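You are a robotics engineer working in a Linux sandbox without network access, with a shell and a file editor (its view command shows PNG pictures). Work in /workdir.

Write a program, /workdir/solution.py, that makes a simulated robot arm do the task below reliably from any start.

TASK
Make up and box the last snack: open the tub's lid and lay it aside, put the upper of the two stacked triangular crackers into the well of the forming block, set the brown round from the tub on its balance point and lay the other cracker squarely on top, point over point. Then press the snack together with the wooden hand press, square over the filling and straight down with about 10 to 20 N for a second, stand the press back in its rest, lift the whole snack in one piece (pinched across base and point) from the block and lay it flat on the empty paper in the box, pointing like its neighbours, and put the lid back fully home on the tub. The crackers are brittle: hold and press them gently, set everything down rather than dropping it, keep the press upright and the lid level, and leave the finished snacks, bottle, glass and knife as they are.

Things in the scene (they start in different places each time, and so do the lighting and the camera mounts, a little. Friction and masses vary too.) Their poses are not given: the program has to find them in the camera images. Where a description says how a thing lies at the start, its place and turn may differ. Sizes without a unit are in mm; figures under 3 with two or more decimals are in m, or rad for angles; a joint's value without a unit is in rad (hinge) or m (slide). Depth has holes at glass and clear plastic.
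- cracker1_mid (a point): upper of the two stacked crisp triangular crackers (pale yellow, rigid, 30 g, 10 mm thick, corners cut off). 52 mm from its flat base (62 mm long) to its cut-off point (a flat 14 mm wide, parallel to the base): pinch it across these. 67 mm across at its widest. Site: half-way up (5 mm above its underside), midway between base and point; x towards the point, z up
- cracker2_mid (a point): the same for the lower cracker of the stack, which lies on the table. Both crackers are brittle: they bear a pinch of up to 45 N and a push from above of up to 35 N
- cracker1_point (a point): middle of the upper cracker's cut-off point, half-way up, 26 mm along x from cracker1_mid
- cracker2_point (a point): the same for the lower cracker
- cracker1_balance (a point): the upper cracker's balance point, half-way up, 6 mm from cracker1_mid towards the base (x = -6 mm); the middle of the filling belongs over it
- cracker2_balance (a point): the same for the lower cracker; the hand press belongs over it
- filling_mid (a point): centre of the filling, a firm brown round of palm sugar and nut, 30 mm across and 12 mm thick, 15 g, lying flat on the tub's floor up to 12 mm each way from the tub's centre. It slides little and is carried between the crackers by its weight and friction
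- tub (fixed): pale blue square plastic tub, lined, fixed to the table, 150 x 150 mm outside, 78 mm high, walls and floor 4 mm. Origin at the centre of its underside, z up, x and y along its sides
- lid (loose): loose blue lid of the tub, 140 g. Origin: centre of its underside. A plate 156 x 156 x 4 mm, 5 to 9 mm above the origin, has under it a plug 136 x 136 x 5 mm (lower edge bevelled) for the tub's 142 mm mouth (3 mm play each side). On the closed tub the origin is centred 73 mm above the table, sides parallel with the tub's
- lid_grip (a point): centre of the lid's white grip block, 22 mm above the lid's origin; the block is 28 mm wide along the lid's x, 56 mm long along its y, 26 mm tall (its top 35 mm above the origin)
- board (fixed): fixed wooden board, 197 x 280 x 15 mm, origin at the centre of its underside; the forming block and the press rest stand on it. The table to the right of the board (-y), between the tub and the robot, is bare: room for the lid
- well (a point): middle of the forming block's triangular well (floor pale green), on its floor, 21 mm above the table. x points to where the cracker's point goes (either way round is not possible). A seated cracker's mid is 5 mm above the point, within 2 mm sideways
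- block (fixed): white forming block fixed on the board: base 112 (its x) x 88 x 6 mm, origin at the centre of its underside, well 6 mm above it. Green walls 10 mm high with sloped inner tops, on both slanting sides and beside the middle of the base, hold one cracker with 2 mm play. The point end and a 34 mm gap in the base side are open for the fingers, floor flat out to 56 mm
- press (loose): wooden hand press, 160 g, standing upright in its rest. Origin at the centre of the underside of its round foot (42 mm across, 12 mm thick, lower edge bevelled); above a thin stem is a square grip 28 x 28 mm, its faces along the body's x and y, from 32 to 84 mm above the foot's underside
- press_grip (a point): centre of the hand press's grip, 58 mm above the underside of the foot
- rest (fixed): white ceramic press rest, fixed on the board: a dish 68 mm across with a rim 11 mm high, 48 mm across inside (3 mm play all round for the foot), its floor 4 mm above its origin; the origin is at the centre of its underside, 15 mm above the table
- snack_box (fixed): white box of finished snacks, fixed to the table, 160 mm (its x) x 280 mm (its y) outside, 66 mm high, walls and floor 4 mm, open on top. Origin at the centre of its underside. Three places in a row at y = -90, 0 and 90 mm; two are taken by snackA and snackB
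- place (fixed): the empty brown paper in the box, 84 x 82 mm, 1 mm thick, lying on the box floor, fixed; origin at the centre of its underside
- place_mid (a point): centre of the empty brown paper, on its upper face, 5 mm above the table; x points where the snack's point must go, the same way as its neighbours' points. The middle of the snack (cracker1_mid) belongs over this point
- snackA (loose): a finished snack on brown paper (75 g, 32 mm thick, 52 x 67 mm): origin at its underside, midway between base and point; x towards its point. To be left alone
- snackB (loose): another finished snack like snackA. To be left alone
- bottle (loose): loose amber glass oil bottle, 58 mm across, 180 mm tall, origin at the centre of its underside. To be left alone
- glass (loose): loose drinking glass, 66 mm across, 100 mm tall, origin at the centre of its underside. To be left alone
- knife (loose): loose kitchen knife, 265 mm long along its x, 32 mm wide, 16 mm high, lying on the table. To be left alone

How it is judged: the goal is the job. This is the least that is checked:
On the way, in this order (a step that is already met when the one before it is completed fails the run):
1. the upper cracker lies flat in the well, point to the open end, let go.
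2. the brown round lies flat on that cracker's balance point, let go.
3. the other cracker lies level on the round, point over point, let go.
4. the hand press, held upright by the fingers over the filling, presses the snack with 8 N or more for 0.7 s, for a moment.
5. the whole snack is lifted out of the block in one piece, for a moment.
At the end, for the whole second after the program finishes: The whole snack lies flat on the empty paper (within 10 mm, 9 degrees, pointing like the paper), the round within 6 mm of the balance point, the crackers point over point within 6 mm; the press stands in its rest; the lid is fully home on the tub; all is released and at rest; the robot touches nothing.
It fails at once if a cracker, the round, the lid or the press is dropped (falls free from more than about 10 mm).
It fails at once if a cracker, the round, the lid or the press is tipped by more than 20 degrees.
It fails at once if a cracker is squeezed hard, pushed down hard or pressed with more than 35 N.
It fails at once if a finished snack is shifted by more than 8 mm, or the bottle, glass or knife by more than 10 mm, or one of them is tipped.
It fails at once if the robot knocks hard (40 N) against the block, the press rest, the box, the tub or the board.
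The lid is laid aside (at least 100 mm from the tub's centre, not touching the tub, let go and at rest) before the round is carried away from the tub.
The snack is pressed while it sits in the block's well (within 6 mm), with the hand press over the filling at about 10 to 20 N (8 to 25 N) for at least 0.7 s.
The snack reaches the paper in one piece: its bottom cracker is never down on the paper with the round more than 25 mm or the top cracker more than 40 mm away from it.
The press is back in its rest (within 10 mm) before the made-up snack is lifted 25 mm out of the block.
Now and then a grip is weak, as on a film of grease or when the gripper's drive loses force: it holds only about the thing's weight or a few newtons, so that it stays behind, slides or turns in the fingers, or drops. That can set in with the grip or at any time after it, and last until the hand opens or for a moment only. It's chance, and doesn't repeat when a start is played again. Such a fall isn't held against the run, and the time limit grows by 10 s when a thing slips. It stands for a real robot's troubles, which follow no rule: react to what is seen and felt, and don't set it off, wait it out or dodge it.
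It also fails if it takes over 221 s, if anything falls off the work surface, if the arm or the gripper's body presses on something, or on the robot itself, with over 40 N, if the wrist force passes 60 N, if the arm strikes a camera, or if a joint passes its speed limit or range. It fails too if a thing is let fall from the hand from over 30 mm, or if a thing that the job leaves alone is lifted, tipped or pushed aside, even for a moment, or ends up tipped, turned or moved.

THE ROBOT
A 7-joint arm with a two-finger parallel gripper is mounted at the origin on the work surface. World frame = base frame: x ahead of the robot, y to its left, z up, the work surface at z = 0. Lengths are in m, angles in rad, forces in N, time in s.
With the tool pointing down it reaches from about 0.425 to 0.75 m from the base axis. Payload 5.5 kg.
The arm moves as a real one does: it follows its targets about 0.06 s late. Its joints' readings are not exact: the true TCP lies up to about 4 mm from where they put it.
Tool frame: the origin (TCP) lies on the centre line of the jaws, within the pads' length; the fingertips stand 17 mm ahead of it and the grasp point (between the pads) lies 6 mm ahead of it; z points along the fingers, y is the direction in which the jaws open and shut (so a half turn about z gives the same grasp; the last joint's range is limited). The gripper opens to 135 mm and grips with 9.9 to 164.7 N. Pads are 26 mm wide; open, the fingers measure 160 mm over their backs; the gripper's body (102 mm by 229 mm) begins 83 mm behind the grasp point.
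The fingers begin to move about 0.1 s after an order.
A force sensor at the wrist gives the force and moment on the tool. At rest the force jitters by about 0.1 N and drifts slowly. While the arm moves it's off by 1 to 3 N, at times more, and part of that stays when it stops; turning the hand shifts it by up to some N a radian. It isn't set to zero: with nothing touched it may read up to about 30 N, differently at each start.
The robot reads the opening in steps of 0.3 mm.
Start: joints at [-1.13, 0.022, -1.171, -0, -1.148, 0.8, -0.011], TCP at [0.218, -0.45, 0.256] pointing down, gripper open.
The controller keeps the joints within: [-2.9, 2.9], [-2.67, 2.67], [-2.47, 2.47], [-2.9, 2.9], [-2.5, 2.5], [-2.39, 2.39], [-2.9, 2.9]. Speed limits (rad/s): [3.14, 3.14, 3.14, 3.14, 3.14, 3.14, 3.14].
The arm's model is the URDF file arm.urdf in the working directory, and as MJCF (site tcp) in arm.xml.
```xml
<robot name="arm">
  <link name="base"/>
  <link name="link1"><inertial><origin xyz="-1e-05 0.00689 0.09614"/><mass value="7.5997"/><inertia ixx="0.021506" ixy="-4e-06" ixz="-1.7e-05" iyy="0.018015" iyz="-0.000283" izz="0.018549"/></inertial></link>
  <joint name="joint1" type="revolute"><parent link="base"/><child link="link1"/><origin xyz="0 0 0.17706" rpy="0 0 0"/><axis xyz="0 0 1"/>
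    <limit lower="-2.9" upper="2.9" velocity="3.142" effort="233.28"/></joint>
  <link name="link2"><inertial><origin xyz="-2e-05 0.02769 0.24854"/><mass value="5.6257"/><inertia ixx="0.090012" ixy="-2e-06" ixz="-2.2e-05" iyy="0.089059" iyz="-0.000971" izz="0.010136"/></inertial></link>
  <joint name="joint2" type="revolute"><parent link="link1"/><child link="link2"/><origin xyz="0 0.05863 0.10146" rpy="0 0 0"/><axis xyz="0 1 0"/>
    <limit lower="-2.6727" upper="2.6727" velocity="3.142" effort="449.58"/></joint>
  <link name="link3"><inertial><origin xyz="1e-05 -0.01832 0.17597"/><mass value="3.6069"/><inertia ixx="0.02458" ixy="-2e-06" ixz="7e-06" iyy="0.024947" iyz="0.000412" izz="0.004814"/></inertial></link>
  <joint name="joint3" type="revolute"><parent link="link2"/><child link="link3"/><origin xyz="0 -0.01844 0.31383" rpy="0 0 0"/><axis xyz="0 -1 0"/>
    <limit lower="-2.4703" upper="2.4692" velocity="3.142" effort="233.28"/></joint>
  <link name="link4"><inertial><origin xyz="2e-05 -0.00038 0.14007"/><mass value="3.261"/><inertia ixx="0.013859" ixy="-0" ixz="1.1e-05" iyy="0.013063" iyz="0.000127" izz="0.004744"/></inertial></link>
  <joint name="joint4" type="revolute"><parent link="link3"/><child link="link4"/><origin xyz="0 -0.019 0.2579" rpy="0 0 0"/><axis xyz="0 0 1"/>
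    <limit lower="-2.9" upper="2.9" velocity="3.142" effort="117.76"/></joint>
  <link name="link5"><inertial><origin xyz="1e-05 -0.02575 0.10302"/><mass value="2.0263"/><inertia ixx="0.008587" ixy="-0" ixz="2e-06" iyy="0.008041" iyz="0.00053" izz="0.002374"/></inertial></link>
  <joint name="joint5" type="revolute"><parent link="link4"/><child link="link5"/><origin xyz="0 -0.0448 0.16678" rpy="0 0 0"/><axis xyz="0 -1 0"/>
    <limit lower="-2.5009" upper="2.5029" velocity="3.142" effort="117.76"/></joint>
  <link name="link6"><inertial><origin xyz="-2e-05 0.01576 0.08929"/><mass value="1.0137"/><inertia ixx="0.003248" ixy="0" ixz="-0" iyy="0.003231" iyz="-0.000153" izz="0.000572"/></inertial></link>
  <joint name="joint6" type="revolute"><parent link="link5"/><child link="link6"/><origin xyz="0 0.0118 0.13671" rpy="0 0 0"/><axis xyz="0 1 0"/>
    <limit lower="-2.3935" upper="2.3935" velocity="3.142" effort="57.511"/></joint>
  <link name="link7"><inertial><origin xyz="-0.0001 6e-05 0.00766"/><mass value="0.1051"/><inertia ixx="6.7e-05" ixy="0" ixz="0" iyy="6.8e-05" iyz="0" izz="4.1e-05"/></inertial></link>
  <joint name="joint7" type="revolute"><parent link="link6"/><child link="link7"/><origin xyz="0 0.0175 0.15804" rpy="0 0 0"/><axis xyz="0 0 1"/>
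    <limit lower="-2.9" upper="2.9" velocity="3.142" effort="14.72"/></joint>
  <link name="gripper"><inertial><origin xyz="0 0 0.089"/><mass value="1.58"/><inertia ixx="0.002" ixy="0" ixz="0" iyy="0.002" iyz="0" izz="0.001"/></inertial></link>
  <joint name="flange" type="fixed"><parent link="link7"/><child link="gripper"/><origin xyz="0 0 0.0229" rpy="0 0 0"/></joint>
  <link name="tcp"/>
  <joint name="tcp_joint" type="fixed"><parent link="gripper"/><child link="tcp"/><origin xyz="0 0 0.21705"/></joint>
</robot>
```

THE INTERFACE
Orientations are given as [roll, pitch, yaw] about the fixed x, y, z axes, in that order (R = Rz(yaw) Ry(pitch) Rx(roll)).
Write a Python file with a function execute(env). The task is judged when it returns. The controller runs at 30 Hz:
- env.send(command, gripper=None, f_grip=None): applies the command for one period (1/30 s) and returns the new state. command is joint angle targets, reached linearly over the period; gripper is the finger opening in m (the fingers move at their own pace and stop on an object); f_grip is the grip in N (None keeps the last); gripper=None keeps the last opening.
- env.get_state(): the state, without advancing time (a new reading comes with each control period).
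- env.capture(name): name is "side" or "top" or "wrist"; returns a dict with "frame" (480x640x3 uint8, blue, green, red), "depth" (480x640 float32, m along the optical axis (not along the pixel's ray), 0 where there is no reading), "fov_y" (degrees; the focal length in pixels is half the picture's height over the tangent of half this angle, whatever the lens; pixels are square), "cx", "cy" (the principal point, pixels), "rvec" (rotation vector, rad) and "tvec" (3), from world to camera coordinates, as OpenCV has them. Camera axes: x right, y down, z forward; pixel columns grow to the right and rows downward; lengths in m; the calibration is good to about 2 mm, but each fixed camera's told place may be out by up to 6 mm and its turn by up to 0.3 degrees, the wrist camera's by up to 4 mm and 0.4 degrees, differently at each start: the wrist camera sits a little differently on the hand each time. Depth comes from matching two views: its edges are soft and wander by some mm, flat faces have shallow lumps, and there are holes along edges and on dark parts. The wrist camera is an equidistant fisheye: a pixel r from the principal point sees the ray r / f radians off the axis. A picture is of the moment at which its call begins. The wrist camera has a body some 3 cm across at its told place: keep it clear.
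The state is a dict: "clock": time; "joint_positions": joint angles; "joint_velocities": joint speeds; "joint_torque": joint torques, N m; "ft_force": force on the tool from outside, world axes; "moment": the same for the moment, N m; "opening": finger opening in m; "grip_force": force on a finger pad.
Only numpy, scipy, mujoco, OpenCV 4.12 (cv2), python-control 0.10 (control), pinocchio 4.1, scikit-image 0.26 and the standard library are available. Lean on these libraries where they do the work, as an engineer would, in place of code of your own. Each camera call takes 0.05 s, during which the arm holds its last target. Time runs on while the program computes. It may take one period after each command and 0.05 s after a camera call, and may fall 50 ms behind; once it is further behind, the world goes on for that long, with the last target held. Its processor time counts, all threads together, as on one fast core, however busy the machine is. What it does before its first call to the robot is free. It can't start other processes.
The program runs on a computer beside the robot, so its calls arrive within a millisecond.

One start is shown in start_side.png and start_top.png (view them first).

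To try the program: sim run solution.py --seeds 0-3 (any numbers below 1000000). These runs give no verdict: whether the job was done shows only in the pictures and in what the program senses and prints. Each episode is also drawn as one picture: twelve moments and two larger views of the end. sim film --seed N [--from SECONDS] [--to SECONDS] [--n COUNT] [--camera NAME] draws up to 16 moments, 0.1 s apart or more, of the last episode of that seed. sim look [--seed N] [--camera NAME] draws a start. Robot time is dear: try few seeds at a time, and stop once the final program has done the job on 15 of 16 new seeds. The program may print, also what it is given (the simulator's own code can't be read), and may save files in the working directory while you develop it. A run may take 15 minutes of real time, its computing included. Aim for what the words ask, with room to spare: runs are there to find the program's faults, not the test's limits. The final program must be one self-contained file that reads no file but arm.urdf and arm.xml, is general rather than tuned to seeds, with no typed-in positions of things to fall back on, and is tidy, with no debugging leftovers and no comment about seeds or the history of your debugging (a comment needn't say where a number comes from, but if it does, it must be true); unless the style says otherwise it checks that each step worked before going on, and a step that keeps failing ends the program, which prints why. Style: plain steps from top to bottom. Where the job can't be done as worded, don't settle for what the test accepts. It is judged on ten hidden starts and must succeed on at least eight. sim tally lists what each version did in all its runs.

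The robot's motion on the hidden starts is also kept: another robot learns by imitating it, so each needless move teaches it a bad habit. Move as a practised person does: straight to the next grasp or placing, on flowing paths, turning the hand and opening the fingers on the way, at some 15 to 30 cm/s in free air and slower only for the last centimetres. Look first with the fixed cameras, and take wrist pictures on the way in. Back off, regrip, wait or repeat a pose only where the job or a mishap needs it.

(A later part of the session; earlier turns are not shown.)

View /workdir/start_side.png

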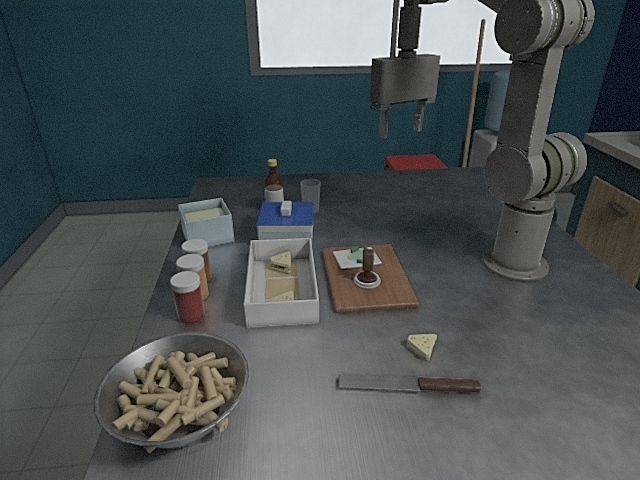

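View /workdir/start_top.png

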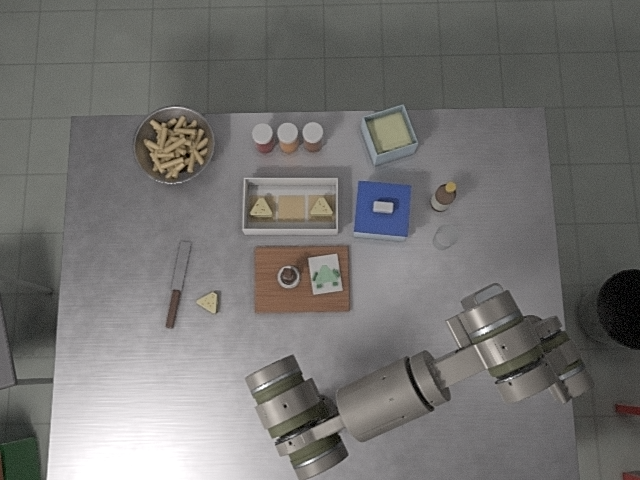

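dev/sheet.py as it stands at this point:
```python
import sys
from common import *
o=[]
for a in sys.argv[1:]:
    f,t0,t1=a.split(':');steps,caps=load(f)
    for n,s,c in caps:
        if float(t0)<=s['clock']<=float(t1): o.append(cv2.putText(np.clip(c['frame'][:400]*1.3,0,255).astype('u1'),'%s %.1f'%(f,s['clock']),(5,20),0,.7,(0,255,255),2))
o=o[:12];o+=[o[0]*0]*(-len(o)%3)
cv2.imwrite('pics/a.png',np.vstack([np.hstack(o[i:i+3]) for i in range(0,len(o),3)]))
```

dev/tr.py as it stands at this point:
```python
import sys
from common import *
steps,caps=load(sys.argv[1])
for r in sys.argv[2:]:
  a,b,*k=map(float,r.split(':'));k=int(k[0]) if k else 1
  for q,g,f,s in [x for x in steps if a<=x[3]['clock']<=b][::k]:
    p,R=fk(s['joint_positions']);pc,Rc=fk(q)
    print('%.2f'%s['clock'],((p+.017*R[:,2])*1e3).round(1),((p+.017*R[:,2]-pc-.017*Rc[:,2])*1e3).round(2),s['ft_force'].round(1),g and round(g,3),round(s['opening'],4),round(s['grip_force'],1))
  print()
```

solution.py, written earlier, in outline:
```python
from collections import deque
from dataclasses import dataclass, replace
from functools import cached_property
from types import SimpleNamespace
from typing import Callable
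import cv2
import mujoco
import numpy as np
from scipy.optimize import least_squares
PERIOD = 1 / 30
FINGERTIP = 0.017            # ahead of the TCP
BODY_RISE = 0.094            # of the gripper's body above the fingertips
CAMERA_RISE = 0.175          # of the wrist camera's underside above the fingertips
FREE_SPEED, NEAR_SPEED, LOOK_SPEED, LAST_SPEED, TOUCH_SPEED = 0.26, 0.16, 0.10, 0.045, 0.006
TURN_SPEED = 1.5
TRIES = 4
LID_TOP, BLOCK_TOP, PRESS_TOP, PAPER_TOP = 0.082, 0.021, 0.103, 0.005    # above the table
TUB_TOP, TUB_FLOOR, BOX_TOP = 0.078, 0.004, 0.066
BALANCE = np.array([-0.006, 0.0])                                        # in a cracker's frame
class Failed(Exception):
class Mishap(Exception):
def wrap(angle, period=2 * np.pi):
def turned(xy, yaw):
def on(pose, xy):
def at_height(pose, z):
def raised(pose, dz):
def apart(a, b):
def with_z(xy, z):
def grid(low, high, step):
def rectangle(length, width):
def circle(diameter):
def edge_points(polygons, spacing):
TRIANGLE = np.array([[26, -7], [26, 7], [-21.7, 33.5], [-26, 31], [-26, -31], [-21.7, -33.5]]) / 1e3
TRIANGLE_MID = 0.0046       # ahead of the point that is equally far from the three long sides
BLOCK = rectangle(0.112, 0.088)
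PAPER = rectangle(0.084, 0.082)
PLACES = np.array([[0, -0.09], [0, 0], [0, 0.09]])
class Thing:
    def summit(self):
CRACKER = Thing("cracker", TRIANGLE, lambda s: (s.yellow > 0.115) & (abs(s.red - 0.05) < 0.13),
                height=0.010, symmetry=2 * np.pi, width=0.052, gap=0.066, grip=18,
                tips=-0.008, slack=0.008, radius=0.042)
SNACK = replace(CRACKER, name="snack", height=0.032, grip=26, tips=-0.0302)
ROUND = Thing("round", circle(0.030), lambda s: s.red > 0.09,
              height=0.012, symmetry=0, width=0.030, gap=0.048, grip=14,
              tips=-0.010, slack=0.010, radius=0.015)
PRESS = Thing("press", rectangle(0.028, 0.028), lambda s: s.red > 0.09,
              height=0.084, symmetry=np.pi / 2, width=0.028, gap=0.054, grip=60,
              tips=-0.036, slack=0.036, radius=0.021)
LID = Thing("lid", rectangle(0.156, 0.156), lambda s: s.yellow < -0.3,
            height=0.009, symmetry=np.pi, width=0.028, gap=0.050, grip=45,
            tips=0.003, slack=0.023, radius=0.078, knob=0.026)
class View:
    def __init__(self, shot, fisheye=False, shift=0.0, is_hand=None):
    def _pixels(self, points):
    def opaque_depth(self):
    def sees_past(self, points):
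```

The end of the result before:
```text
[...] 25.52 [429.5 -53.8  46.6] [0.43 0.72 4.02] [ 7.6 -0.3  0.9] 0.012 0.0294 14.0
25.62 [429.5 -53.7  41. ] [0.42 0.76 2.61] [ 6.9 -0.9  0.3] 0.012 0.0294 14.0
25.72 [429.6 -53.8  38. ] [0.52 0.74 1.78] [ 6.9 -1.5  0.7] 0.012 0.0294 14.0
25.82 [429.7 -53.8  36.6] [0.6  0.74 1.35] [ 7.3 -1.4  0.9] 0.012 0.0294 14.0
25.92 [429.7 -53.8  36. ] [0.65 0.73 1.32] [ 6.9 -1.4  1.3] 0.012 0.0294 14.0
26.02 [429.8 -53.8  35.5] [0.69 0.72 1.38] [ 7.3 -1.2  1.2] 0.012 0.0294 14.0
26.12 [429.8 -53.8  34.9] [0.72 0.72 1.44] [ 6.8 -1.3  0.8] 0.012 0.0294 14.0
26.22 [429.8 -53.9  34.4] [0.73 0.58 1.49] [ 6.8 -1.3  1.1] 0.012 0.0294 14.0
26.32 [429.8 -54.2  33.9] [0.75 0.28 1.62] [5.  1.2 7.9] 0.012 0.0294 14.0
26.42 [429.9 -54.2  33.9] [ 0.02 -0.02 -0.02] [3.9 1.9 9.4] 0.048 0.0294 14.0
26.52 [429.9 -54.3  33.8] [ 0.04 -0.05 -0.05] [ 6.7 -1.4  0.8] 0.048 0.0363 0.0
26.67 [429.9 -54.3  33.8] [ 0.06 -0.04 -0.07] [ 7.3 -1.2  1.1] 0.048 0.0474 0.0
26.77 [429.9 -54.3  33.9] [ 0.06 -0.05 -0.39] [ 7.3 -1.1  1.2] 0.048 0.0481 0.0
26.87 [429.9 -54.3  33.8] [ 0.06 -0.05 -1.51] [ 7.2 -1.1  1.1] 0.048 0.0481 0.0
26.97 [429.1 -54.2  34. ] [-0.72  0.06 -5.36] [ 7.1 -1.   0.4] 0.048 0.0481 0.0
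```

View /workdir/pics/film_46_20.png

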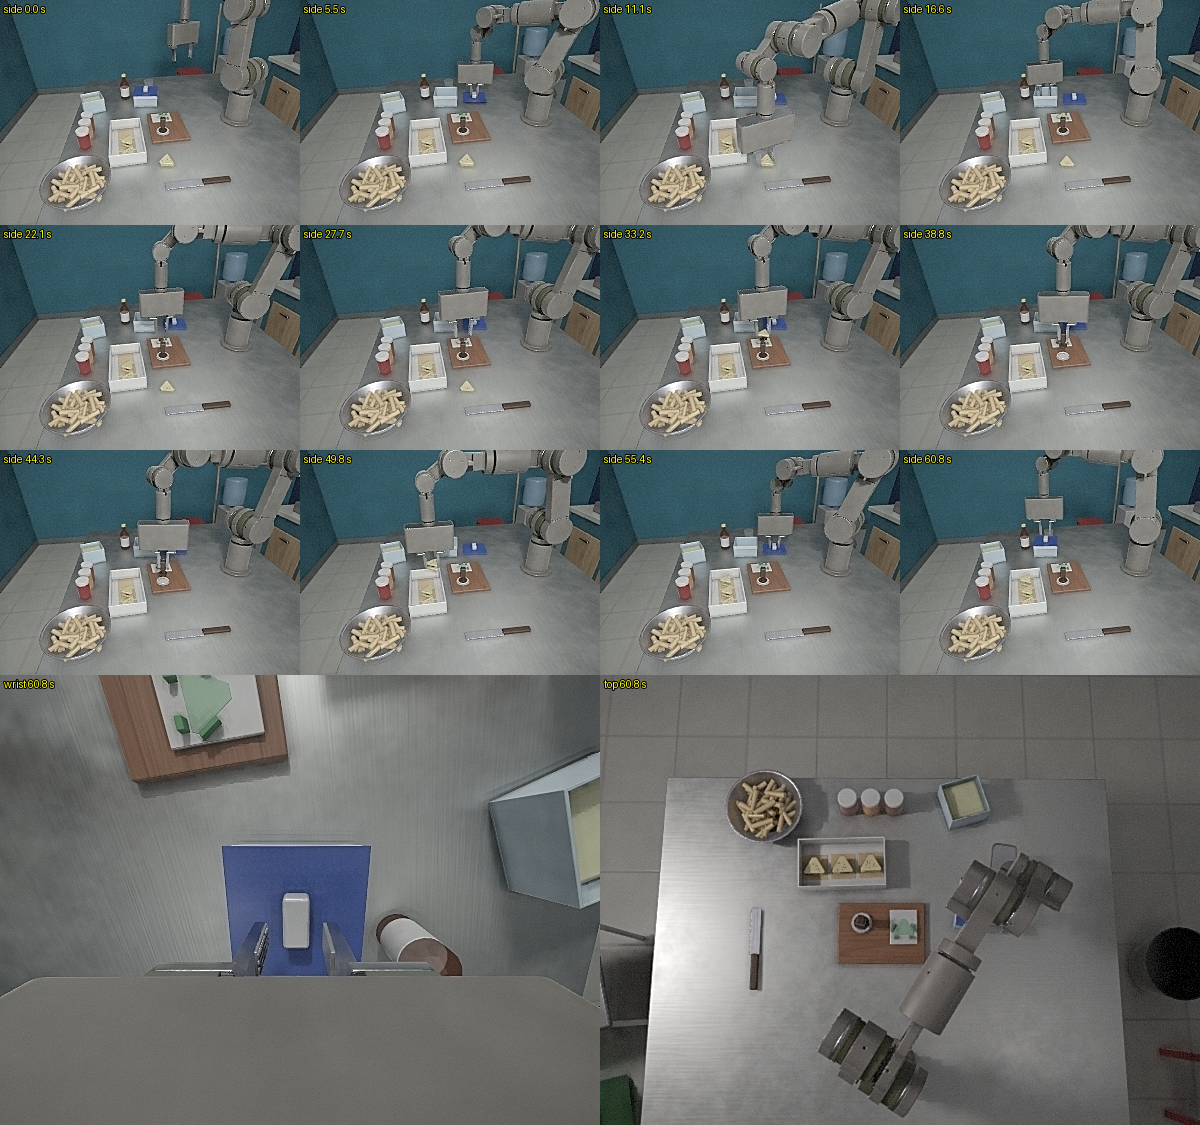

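```bash
cd /workdir/dev && python sheet.py 22614:14:27
```

View /workdir/pics/a.png

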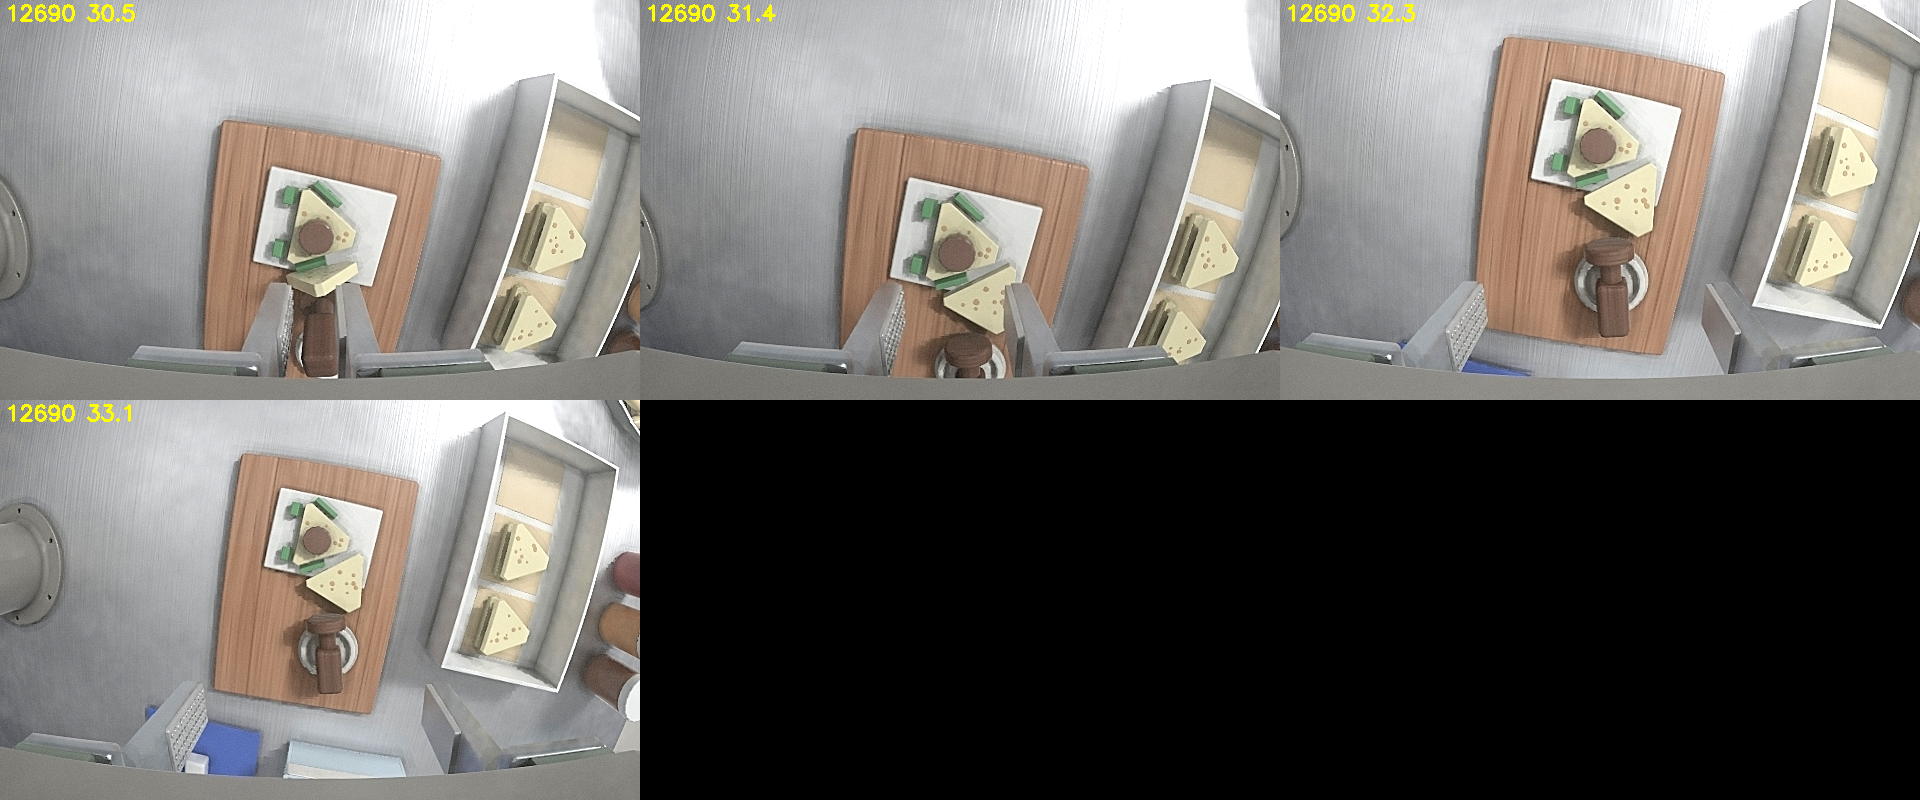

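```bash
cd /workdir && cat dev/sheet.py; python dev/sheet.py 22614:14:27; ls -la pics/a.png
```

```text
import sys
from common import *
o=[]
for a in sys.argv[1:]:
    f,t0,t1=a.split(':');steps,caps=load(f)
    for n,s,c in caps:
        if float(t0)<=s['clock']<=float(t1): o.append(cv2.putText(np.clip(c['frame'][:400]*1.3,0,255).astype('u1'),'%s %.1f'%(f,s['clock']),(5,20),0,.7,(0,255,255),2))
o=o[:12];o+=[o[0]*0]*(-len(o)%3)
cv2.imwrite('pics/a.png',np.vstack([np.hstack(o[i:i+3]) for i in range(0,len(o),3)]))
-rw-r--r-- 1 agent agent 3488000 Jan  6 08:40 pics/a.png
```

View /workdir/pics/a.png

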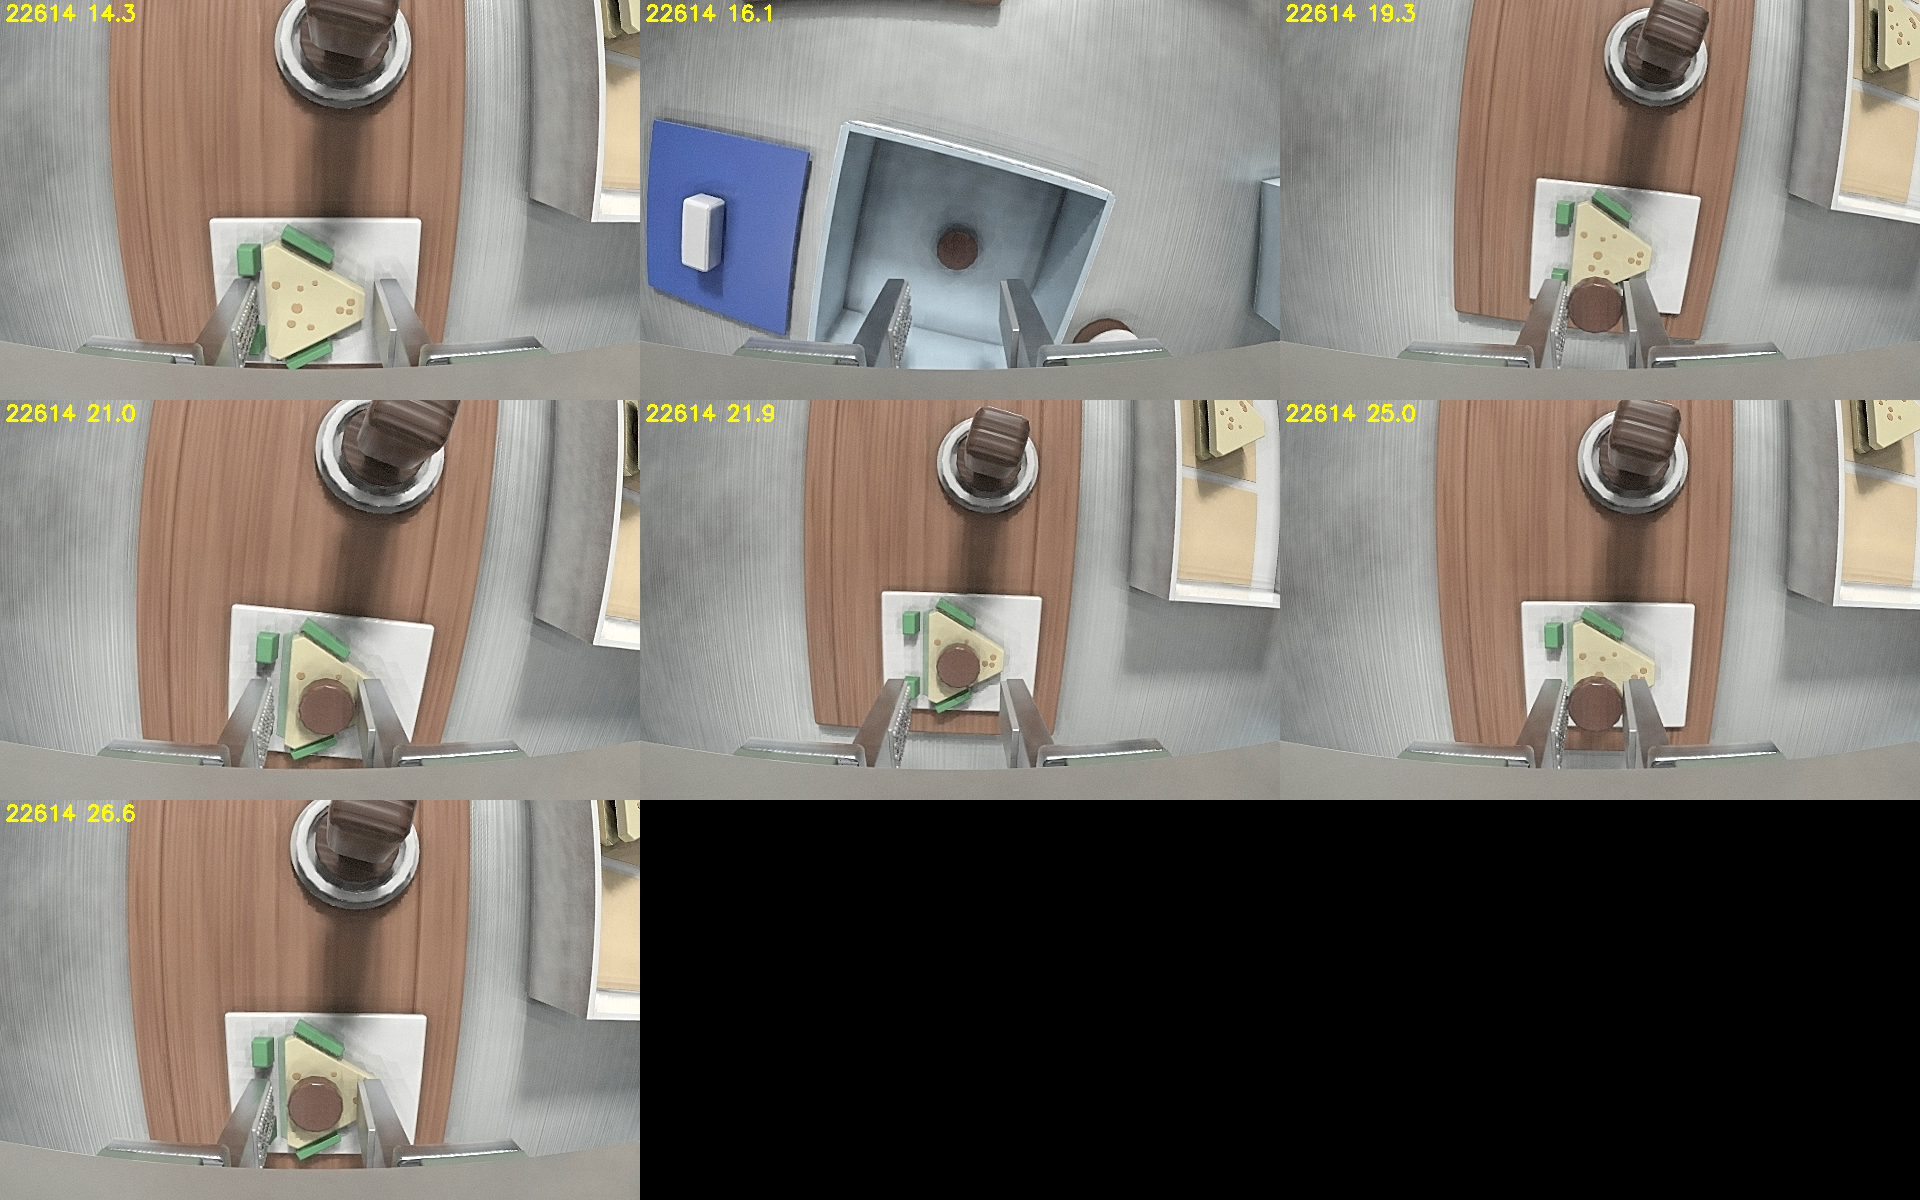

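```bash
cd /workdir && cat dev/common.py; ls -t data/*.pkl | head -30; cat dev/ed.py
```

```text
import pickle,glob,cv2,numpy as np,mujoco
np.set_printoptions(precision=4,suppress=True,linewidth=170)
def starts():
    fs=sorted(glob.glob('/workdir/data/start_*.pkl'),key=lambda f:int(f.split('_')[1]))
    return [pickle.load(open(f,'rb')) for f in fs]
m=mujoco.MjModel.from_xml_path('/workdir/arm.xml');dd=mujoco.MjData(m)
def fk(q):
    dd.qpos[:]=q;mujoco.mj_kinematics(m,dd);return dd.site_xpos[0].copy(),dd.site_xmat[0].reshape(3,3).copy()
def wcloud(c):
    f=240/np.tan(np.radians(c['fov_y'])/2)
    u,v=np.meshgrid(np.arange(640)-c['cx'],np.arange(480)-c['cy']);r=np.hypot(u,v)+1e-9;k=np.tan(r/f)/r
    P=np.dstack([u*k,v*k,np.ones((480,640))])*c['depth'][...,None]
    return (P-c['tvec'])@cv2.Rodrigues(c['rvec'])[0]
def col(a,lo,hi,bad=None):
    im=cv2.applyColorMap(np.clip((a-lo)/(hi-lo)*255,0,255).astype('u1'),cv2.COLORMAP_TURBO)
    if bad is not None: im[bad]=0
    return im
def ortho(c,z,xr=(.8,.25),yr=(.45,-.5),res=.002,key='frame'):
    f=240/np.tan(np.radians(c['fov_y'])/2)
    X,Y=np.meshgrid(np.arange(*xr,-res),np.arange(*yr,-res),indexing='ij')
    P=np.dstack([X,Y,X*0+z])@cv2.Rodrigues(c['rvec'])[0].T+c['tvec']
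    return cv2.remap(c[key],(P[...,0]/P[...,2]*f+c['cx']).astype('f4'),(P[...,1]/P[...,2]*f+c['cy']).astype('f4'),cv2.INTER_LINEAR)
def wortho(c,xy,z,half=.06,res=.0004):
    f=240/np.tan(np.radians(c['fov_y'])/2)
    g=np.arange(-half,half-1e-9,res);X,Y=np.meshgrid(xy[0]+g,xy[1]-g)
    P=np.dstack([X,Y,X*0+z])@cv2.Rodrigues(c['rvec'])[0].T+c['tvec'];rr=np.hypot(P[...,0],P[...,1]);k=f*np.arctan2(rr,P[...,2])/rr
    u,v=(P[...,0]*k+c['cx']).astype('f4'),(P[...,1]*k+c['cy']).astype('f4')
    return cv2.remap(c['frame'],u,v,1),cv2.remap(wcloud(c)[...,2].astype('f4'),u,v,0)
def wview(S,s,c,e):
    import types
    a=types.SimpleNamespace(state=s,mount_error=e,env=types.SimpleNamespace(capture=lambda n:c))
    p,R=fk(s['joint_positions']);a.frame=lambda:(p+.017*R[:,2],R)
    return S.Arm.look(a)
def load(tag):
    steps,caps=pickle.load(open(glob.glob('/workdir/data/run_*%s.pkl'%tag)[0],'rb'))
    for n,s,c in caps:
        if c['depth'].dtype==np.uint16: c['depth']=np.float32(c['depth']/2e4);c['frame']=cv2.imdecode(c['frame'],1)
    return steps,caps
data/run_224786_22615.pkl
data/run_224774_22614.pkl
data/run_224546_17459.pkl
data/run_224511_17460.pkl
data/run_224426_12688.pkl
data/run_224354_12690.pkl
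data/run_224152_5826.pkl
data/run_224109_5824.pkl
data/run_224092_5823.pkl
data/run_224014_2315.pkl
data/run_224010_2316.pkl
data/run_223907_25270.pkl
data/run_223872_25268.pkl
data/run_223863_25266.pkl
data/run_223850_25265.pkl
data/run_223634_19075.pkl
data/run_223620_19074.pkl
data/run_223598_19073.pkl
data/run_223559_19069.pkl
data/run_223310_12115.pkl
data/run_223296_12119.pkl
data/run_223291_12121.pkl
data/run_223281_12117.pkl
data/run_222922_9224.pkl
data/run_222899_9223.pkl
data/survey_5937.pkl
data/survey_5941.pkl
data/survey_5940.pkl
data/start_15_3612.pkl
data/start_14_3466.pkl
s=open('/workdir/solution.py').read()
def rep(a,b):
    global s
    assert s.count(a)>=1,a
    s=s.replace(a,b)
def span(a,b,new):
    global s
    i=s.index(a);j=s.index(b,i) if b else len(s);s=s[:i]+new+s[j:]
def save(): open('/workdir/solution.py','w').write(s)
```

```bash
cd /workdir && cat > dev/t9.py <<'E'
import sys,glob,os
sys.path.insert(0,'/workdir')
from common import *
import solution as S
for f in sorted(glob.glob('/workdir/data/run_*.pkl'),key=os.path.getmtime)[::-1][:25]:
    tag=f.split('_')[-1][:-4];steps,caps=load(tag)
    w=[(s,c) for n,s,c in caps if n=='wrist']
    p,R=fk(w[0][0]['joint_positions'])
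    e=S.wrist_mount_error(wview(S,*w[0],np.zeros(3)),p+.017*R[:,2],R,w[0][0]['opening'])
    base=None;out=[]
    for s,c in w:
        p,R=fk(s['joint_positions']);t=p+.017*R[:,2];v=wview(S,s,c,e);yaw=np.arctan2(R[1,0],R[0,0])
        if base is None:
            if abs(t[2]-.023)<.005 and s['opening']>.06:
                x=S.find(v,S.CRACKER,np.r_[t[:2],.031,yaw],False)
                if x: base=x.pose
        elif S.apart(t,base)<.03 and s['opening']<.05:
            x=S.find(v,S.CRACKER,base)
            a='None' if x is None else str(((x.pose-base)*[1e3,1e3,1e3,57]).round(1))
            ft,sh=S.fit_edges(v,[S.TRIANGLE],base,.006,side=.01)
            out.append('   z%.0f op%.0f find %s  edges %s %.2f'%(t[2]*1e3,s['opening']*1e3,a,((ft-base)*[1e3,1e3,1e3,57]).round(1),sh))
        elif out: break
    print(tag,base);print('\n'.join(out))
E
python dev/t9.py
```

```text
22615 [ 0.4233 -0.0275  0.0312 -0.1807]
   z86 op29 find [-0.4  1.8 -0.  -1.1]  edges [ 0.   2.7 -0.2 -3.6] 0.50
   z33 op45 find None  edges [ 0.2 -0.  -0.  -1. ] 0.47
22614 [ 0.4356 -0.0536  0.031   0.0171]
   z85 op30 find [-0.   0.6 -0.2 -0.8]  edges [-0.   0.7 -0.3 -0.7] 0.61
   z31 op45 find None  edges [ 5.1  1.3  0.7 -0. ] 0.56
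   z93 op48 find [ 4.4  0.9 -0.  -0.6]  edges [ 0.5  3.4 -0.2 -0.1] 0.66
   z70 op29 find [ 3.8  1.  -0.  -2.4]  edges [ 0.2  3.1 -0.4 -1.9] 0.52
   z34 op45 find None  edges [ 4.4  1.4 -0.  -0.2] 0.48
17459 [ 0.4379 -0.0472  0.0313 -0.1693]
   z87 op29 find [ 0.3  1.7  0.  -1. ]  edges [ 0.2  1.7  0.  -1.1] 0.71
   z37 op45 find None  edges [ 0.1  0.2 -0.  -0.2] 0.42
17460 [ 0.4456 -0.0613  0.031  -0.048 ]
   z85 op29 find [ 0.4  0.5 -0.2 -1.6]  edges [ 0.4  0.6 -0.4 -1.5] 0.61
   z33 op45 find None  edges [ 0.2  0.7 -0.2 -0.8] 0.52
12688 [ 0.4319 -0.0223  0.0313 -0.182 ]
   z85 op30 find [-2.1  2.5 -0.2  0.2]  edges [-2.1  2.4 -0.3  0.2] 0.63
   z32 op45 find None  edges [-0.2  0.1 -0.1 -0.2] 0.47
12690 [ 0.4225  0.0769  0.0312 -0.0541]
   z88 op29 find [ 0.3  0.5  0.  -1.1]  edges [ 0.4  0.6 -0.2 -1. ] 0.77
   z33 op45 find None  edges [ 0.2 -0.3 -0.  -0.2] 0.52
Traceback (most recent call last):
  File "/workdir/dev/t9.py", line 6, in <module>
    tag=f.split('_')[-1][:-4];steps,caps=load(tag)
                                         ~~~~^^^^^
  File "/workdir/dev/common.py", line 35, in load
    steps,caps=pickle.load(open(glob.glob('/workdir/data/run_*%s.pkl'%tag)[0],'rb'))
               ~~~~~~~~~~~^^^^^^^^^^^^^^^^^^^^^^^^^^^^^^^^^^^^^^^^^^^^^^^^^^^^^^^^^^
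_pickle.UnpicklingError: pickle data was truncated
```

```bash
cd /workdir/dev && python tr.py 22615 34.2:35.2 ; python tr.py 22614 40.7:41.7
```

```text
34.21 [417.1 -26.3 102.3] [-0.02 -0.32  0.39] [-1.7 -5.5  4.2] 0.01 0.0278 60.0
34.24 [417.1 -26.3 102.1] [-0.02 -0.32  0.4 ] [-1.5 -5.3  4.1] 0.01 0.0278 60.0
34.27 [417.1 -26.3 101.9] [-0.01 -0.31  0.39] [-1.9 -5.3  4.2] 0.01 0.0278 60.0
34.31 [417.1 -26.3 101.7] [-0.01 -0.32  0.39] [-2.1 -5.5  4.2] 0.01 0.0278 60.0
34.34 [417.1 -26.3 101.5] [-0.01 -0.32  0.39] [-2.1 -5.7  4.3] 0.01 0.0278 60.0
34.38 [417.1 -26.3 101.3] [-0.02 -0.32  0.38] [-1.8 -5.7  4.1] 0.01 0.0278 60.0
34.41 [417.1 -26.3 101.1] [-0.   -0.32  0.38] [-1.7 -5.8  5.8] 0.01 0.0278 60.0
34.44 [417.3 -26.3 101.1] [ 0.12 -0.33  0.53] [-2.9 -5.3 10.3] 0.01 0.0278 60.0
34.48 [417.3 -26.4 101.1] [ 0.15 -0.34  0.71] [-4.5 -5.1 14. ] 0.01 0.0278 60.0
34.51 [417.3 -26.4 101. ] [ 0.16 -0.34  0.89] [-5.2 -5.2 16.8] 0.01 0.0278 60.0
34.54 [417.3 -26.4 101. ] [ 0.18 -0.33  1.07] [-6.1 -5.  19.5] 0.01 0.0278 60.0
34.58 [417.3 -26.4 101.1] [ 0.02 -0.    0.02] [-6.8 -5.  17.5] 0.01 0.0278 60.0
34.61 [417.4 -26.4 101.1] [ 0.08 -0.01  0.05] [-4.1 -5.4  9.2] 0.01 0.0278 60.0
34.64 [417.5 -26.4 101.1] [ 0.12 -0.01  0.08] [-2.4 -5.6  5.4] 0.01 0.0278 60.0
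34.67 [417.5 -26.4 101.1] [ 0.13 -0.01  0.09] [-2.3 -5.2  5.4] 0.01 0.0278 60.0
34.71 [417.5 -26.4 101.1] [ 0.13 -0.01  0.11] [-2.1 -5.4  5.3] 0.01 0.0278 60.0
34.74 [417.5 -26.4 101.1] [ 0.13 -0.01  0.14] [-2.  -5.6  5.3] 0.01 0.0278 60.0
34.77 [417.5 -26.4 101.1] [ 0.13 -0.01  0.19] [-2.  -5.8  5.4] 0.01 0.0278 60.0
34.81 [417.5 -26.4 101.1] [ 0.13 -0.01  0.26] [-2.  -5.4  5.5] 0.01 0.0278 60.0
34.84 [417.5 -26.4 101.1] [ 0.13 -0.01  0.34] [-2.3 -5.5  5.2] 0.01 0.0278 60.0
34.88 [417.5 -26.4 101.1] [ 0.13 -0.01  0.45] [-2.2 -5.6  5.3] 0.01 0.0278 60.0
34.91 [417.5 -26.4 101.1] [ 0.13 -0.01  0.48] [-3.3 -5.  13.7] 0.01 0.0278 60.0
34.94 [417.5 -26.4 101. ] [ 0.21 -0.01  0.59] [-5.9 -4.9 17.1] 0.01 0.0278 60.0
34.98 [417.6 -26.4 101. ] [ 0.02 -0.01 -0.  ] [-6.4 -5.  18.6] 0.01 0.0278 60.0
35.01 [417.6 -26.4 101. ] [ 0.01 -0.01 -0.01] [-6.4 -4.9 18.4] 0.01 0.0278 60.0
35.04 [417.6 -26.4 101. ] [ 0.02 -0.01 -0.01] [-6.5 -5.1 18.5] 0.01 0.0278 60.0
35.08 [417.6 -26.4 101. ] [ 0.01 -0.01 -0.  ] [-6.4 -5.  18.5] 0.01 0.0278 60.0
35.11 [417.6 -26.4 101. ] [ 0.02 -0.01 -0.01] [-6.4 -5.  18.8] 0.01 0.0278 60.0
35.14 [417.6 -26.4 101. ] [ 0.01 -0.01 -0.01] [-6.6 -5.  18.7] 0.01 0.0278 60.0
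35.17 [417.6 -26.4 101. ] [ 0.01 -0.01 -0.01] [-6.5 -4.8 18.8] 0.01 0.0278 60.0

40.70 [429.5 -54.4 101.8] [0.08 0.39 0.37] [ 7.5 -1.3 -0.3] 0.01 0.0278 60.0
40.73 [429.5 -54.4 101.6] [0.09 0.4  0.37] [ 7.9 -1.4 -0.2] 0.01 0.0278 60.0
40.77 [429.5 -54.4 101.4] [0.1  0.4  0.38] [ 7.9 -1.1 -0.1] 0.01 0.0278 60.0
40.80 [429.5 -54.4 101.2] [0.1  0.39 0.38] [ 7.6 -1.1  0.1] 0.01 0.0278 60.0
40.83 [429.5 -54.4 101. ] [0.1  0.39 0.37] [ 7.4 -1.6 -0.1] 0.01 0.0278 60.0
40.87 [429.5 -54.4 100.8] [0.09 0.4  0.36] [ 7.3 -0.9  0. ] 0.01 0.0278 60.0
40.90 [429.5 -54.4 100.7] [0.13 0.39 0.4 ] [ 7.6 -1.7  4.9] 0.01 0.0278 60.0
40.93 [429.6 -54.4 100.7] [0.2  0.38 0.58] [ 5.  -1.2  7.8] 0.01 0.0278 60.0
40.97 [429.6 -54.4 100.6] [0.21 0.38 0.77] [ 4.  -0.9 11. ] 0.01 0.0278 60.0
41.00 [429.6 -54.5 100.6] [0.23 0.37 0.95] [ 3.1 -0.8 13.5] 0.01 0.0278 60.0
41.03 [429.6 -54.5 100.6] [0.24 0.37 1.14] [ 2.1 -0.3 16.5] 0.01 0.0278 60.0
41.07 [429.7 -54.5 100.6] [ 0.02 -0.    0.02] [ 1.6 -0.4 13.7] 0.01 0.0278 60.0
41.10 [429.8 -54.5 100.7] [ 0.1  -0.02  0.05] [ 5.  -1.3  3.3] 0.01 0.0278 60.0
41.13 [429.8 -54.5 100.7] [ 0.15 -0.02  0.08] [ 6.9 -1.5  0.6] 0.01 0.0278 60.0
41.17 [429.8 -54.5 100.7] [ 0.16 -0.02  0.1 ] [ 7.5 -1.5  0.5] 0.01 0.0278 60.0
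41.20 [429.8 -54.5 100.7] [ 0.17 -0.02  0.12] [ 7.5 -1.6  0.5] 0.01 0.0278 60.0
41.23 [429.8 -54.5 100.7] [ 0.17 -0.02  0.16] [ 7.8 -1.3  0.3] 0.01 0.0278 60.0
41.27 [429.8 -54.5 100.7] [ 0.16 -0.02  0.2 ] [ 7.6 -1.5  0.6] 0.01 0.0278 60.0
41.30 [429.8 -54.5 100.7] [ 0.16 -0.02  0.27] [ 7.6 -1.2  0.4] 0.01 0.0278 60.0
41.33 [429.8 -54.5 100.7] [ 0.17 -0.02  0.35] [ 7.4 -1.4  0.5] 0.01 0.0278 60.0
41.37 [429.8 -54.5 100.7] [ 0.17 -0.02  0.46] [ 7.8 -1.3  0.4] 0.01 0.0278 60.0
41.40 [429.9 -54.5 100.7] [ 0.22 -0.03  0.5 ] [ 6.3 -1.   8.1] 0.01 0.0278 60.0
41.43 [430.  -54.5 100.6] [ 0.29 -0.04  0.6 ] [ 3.9 -0.7 12.5] 0.01 0.0278 60.0
41.47 [430.  -54.5 100.6] [ 0.3  -0.04  0.72] [ 3.2 -0.6 15. ] 0.01 0.0278 60.0
41.50 [430.  -54.5 100.6] [ 0.01 -0.01 -0.01] [ 2.7 -0.4 15.6] 0.01 0.0278 60.0
41.53 [430.  -54.5 100.6] [ 0.01 -0.   -0.  ] [ 2.7 -0.3 15.6] 0.01 0.0278 60.0
41.57 [430.  -54.5 100.6] [ 0.01 -0.01 -0.01] [ 2.8 -0.4 15.8] 0.01 0.0278 60.0
41.60 [430.  -54.5 100.6] [ 0.01 -0.01 -0.01] [ 2.9 -0.4 15.6] 0.01 0.0278 60.0
41.63 [430.  -54.5 100.6] [ 0.01 -0.01 -0.  ] [ 2.7 -0.5 15.9] 0.01 0.0278 60.0
41.67 [430.  -54.5 100.6] [ 0.01 -0.   -0.01] [ 2.9 -0.4 15.7] 0.01 0.0278 60.0
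41.70 [430.  -54.5 100.6] [ 0.01 -0.   -0.01] [ 2.8 -0.3 15.7] 0.01 0.0278 60.0
```

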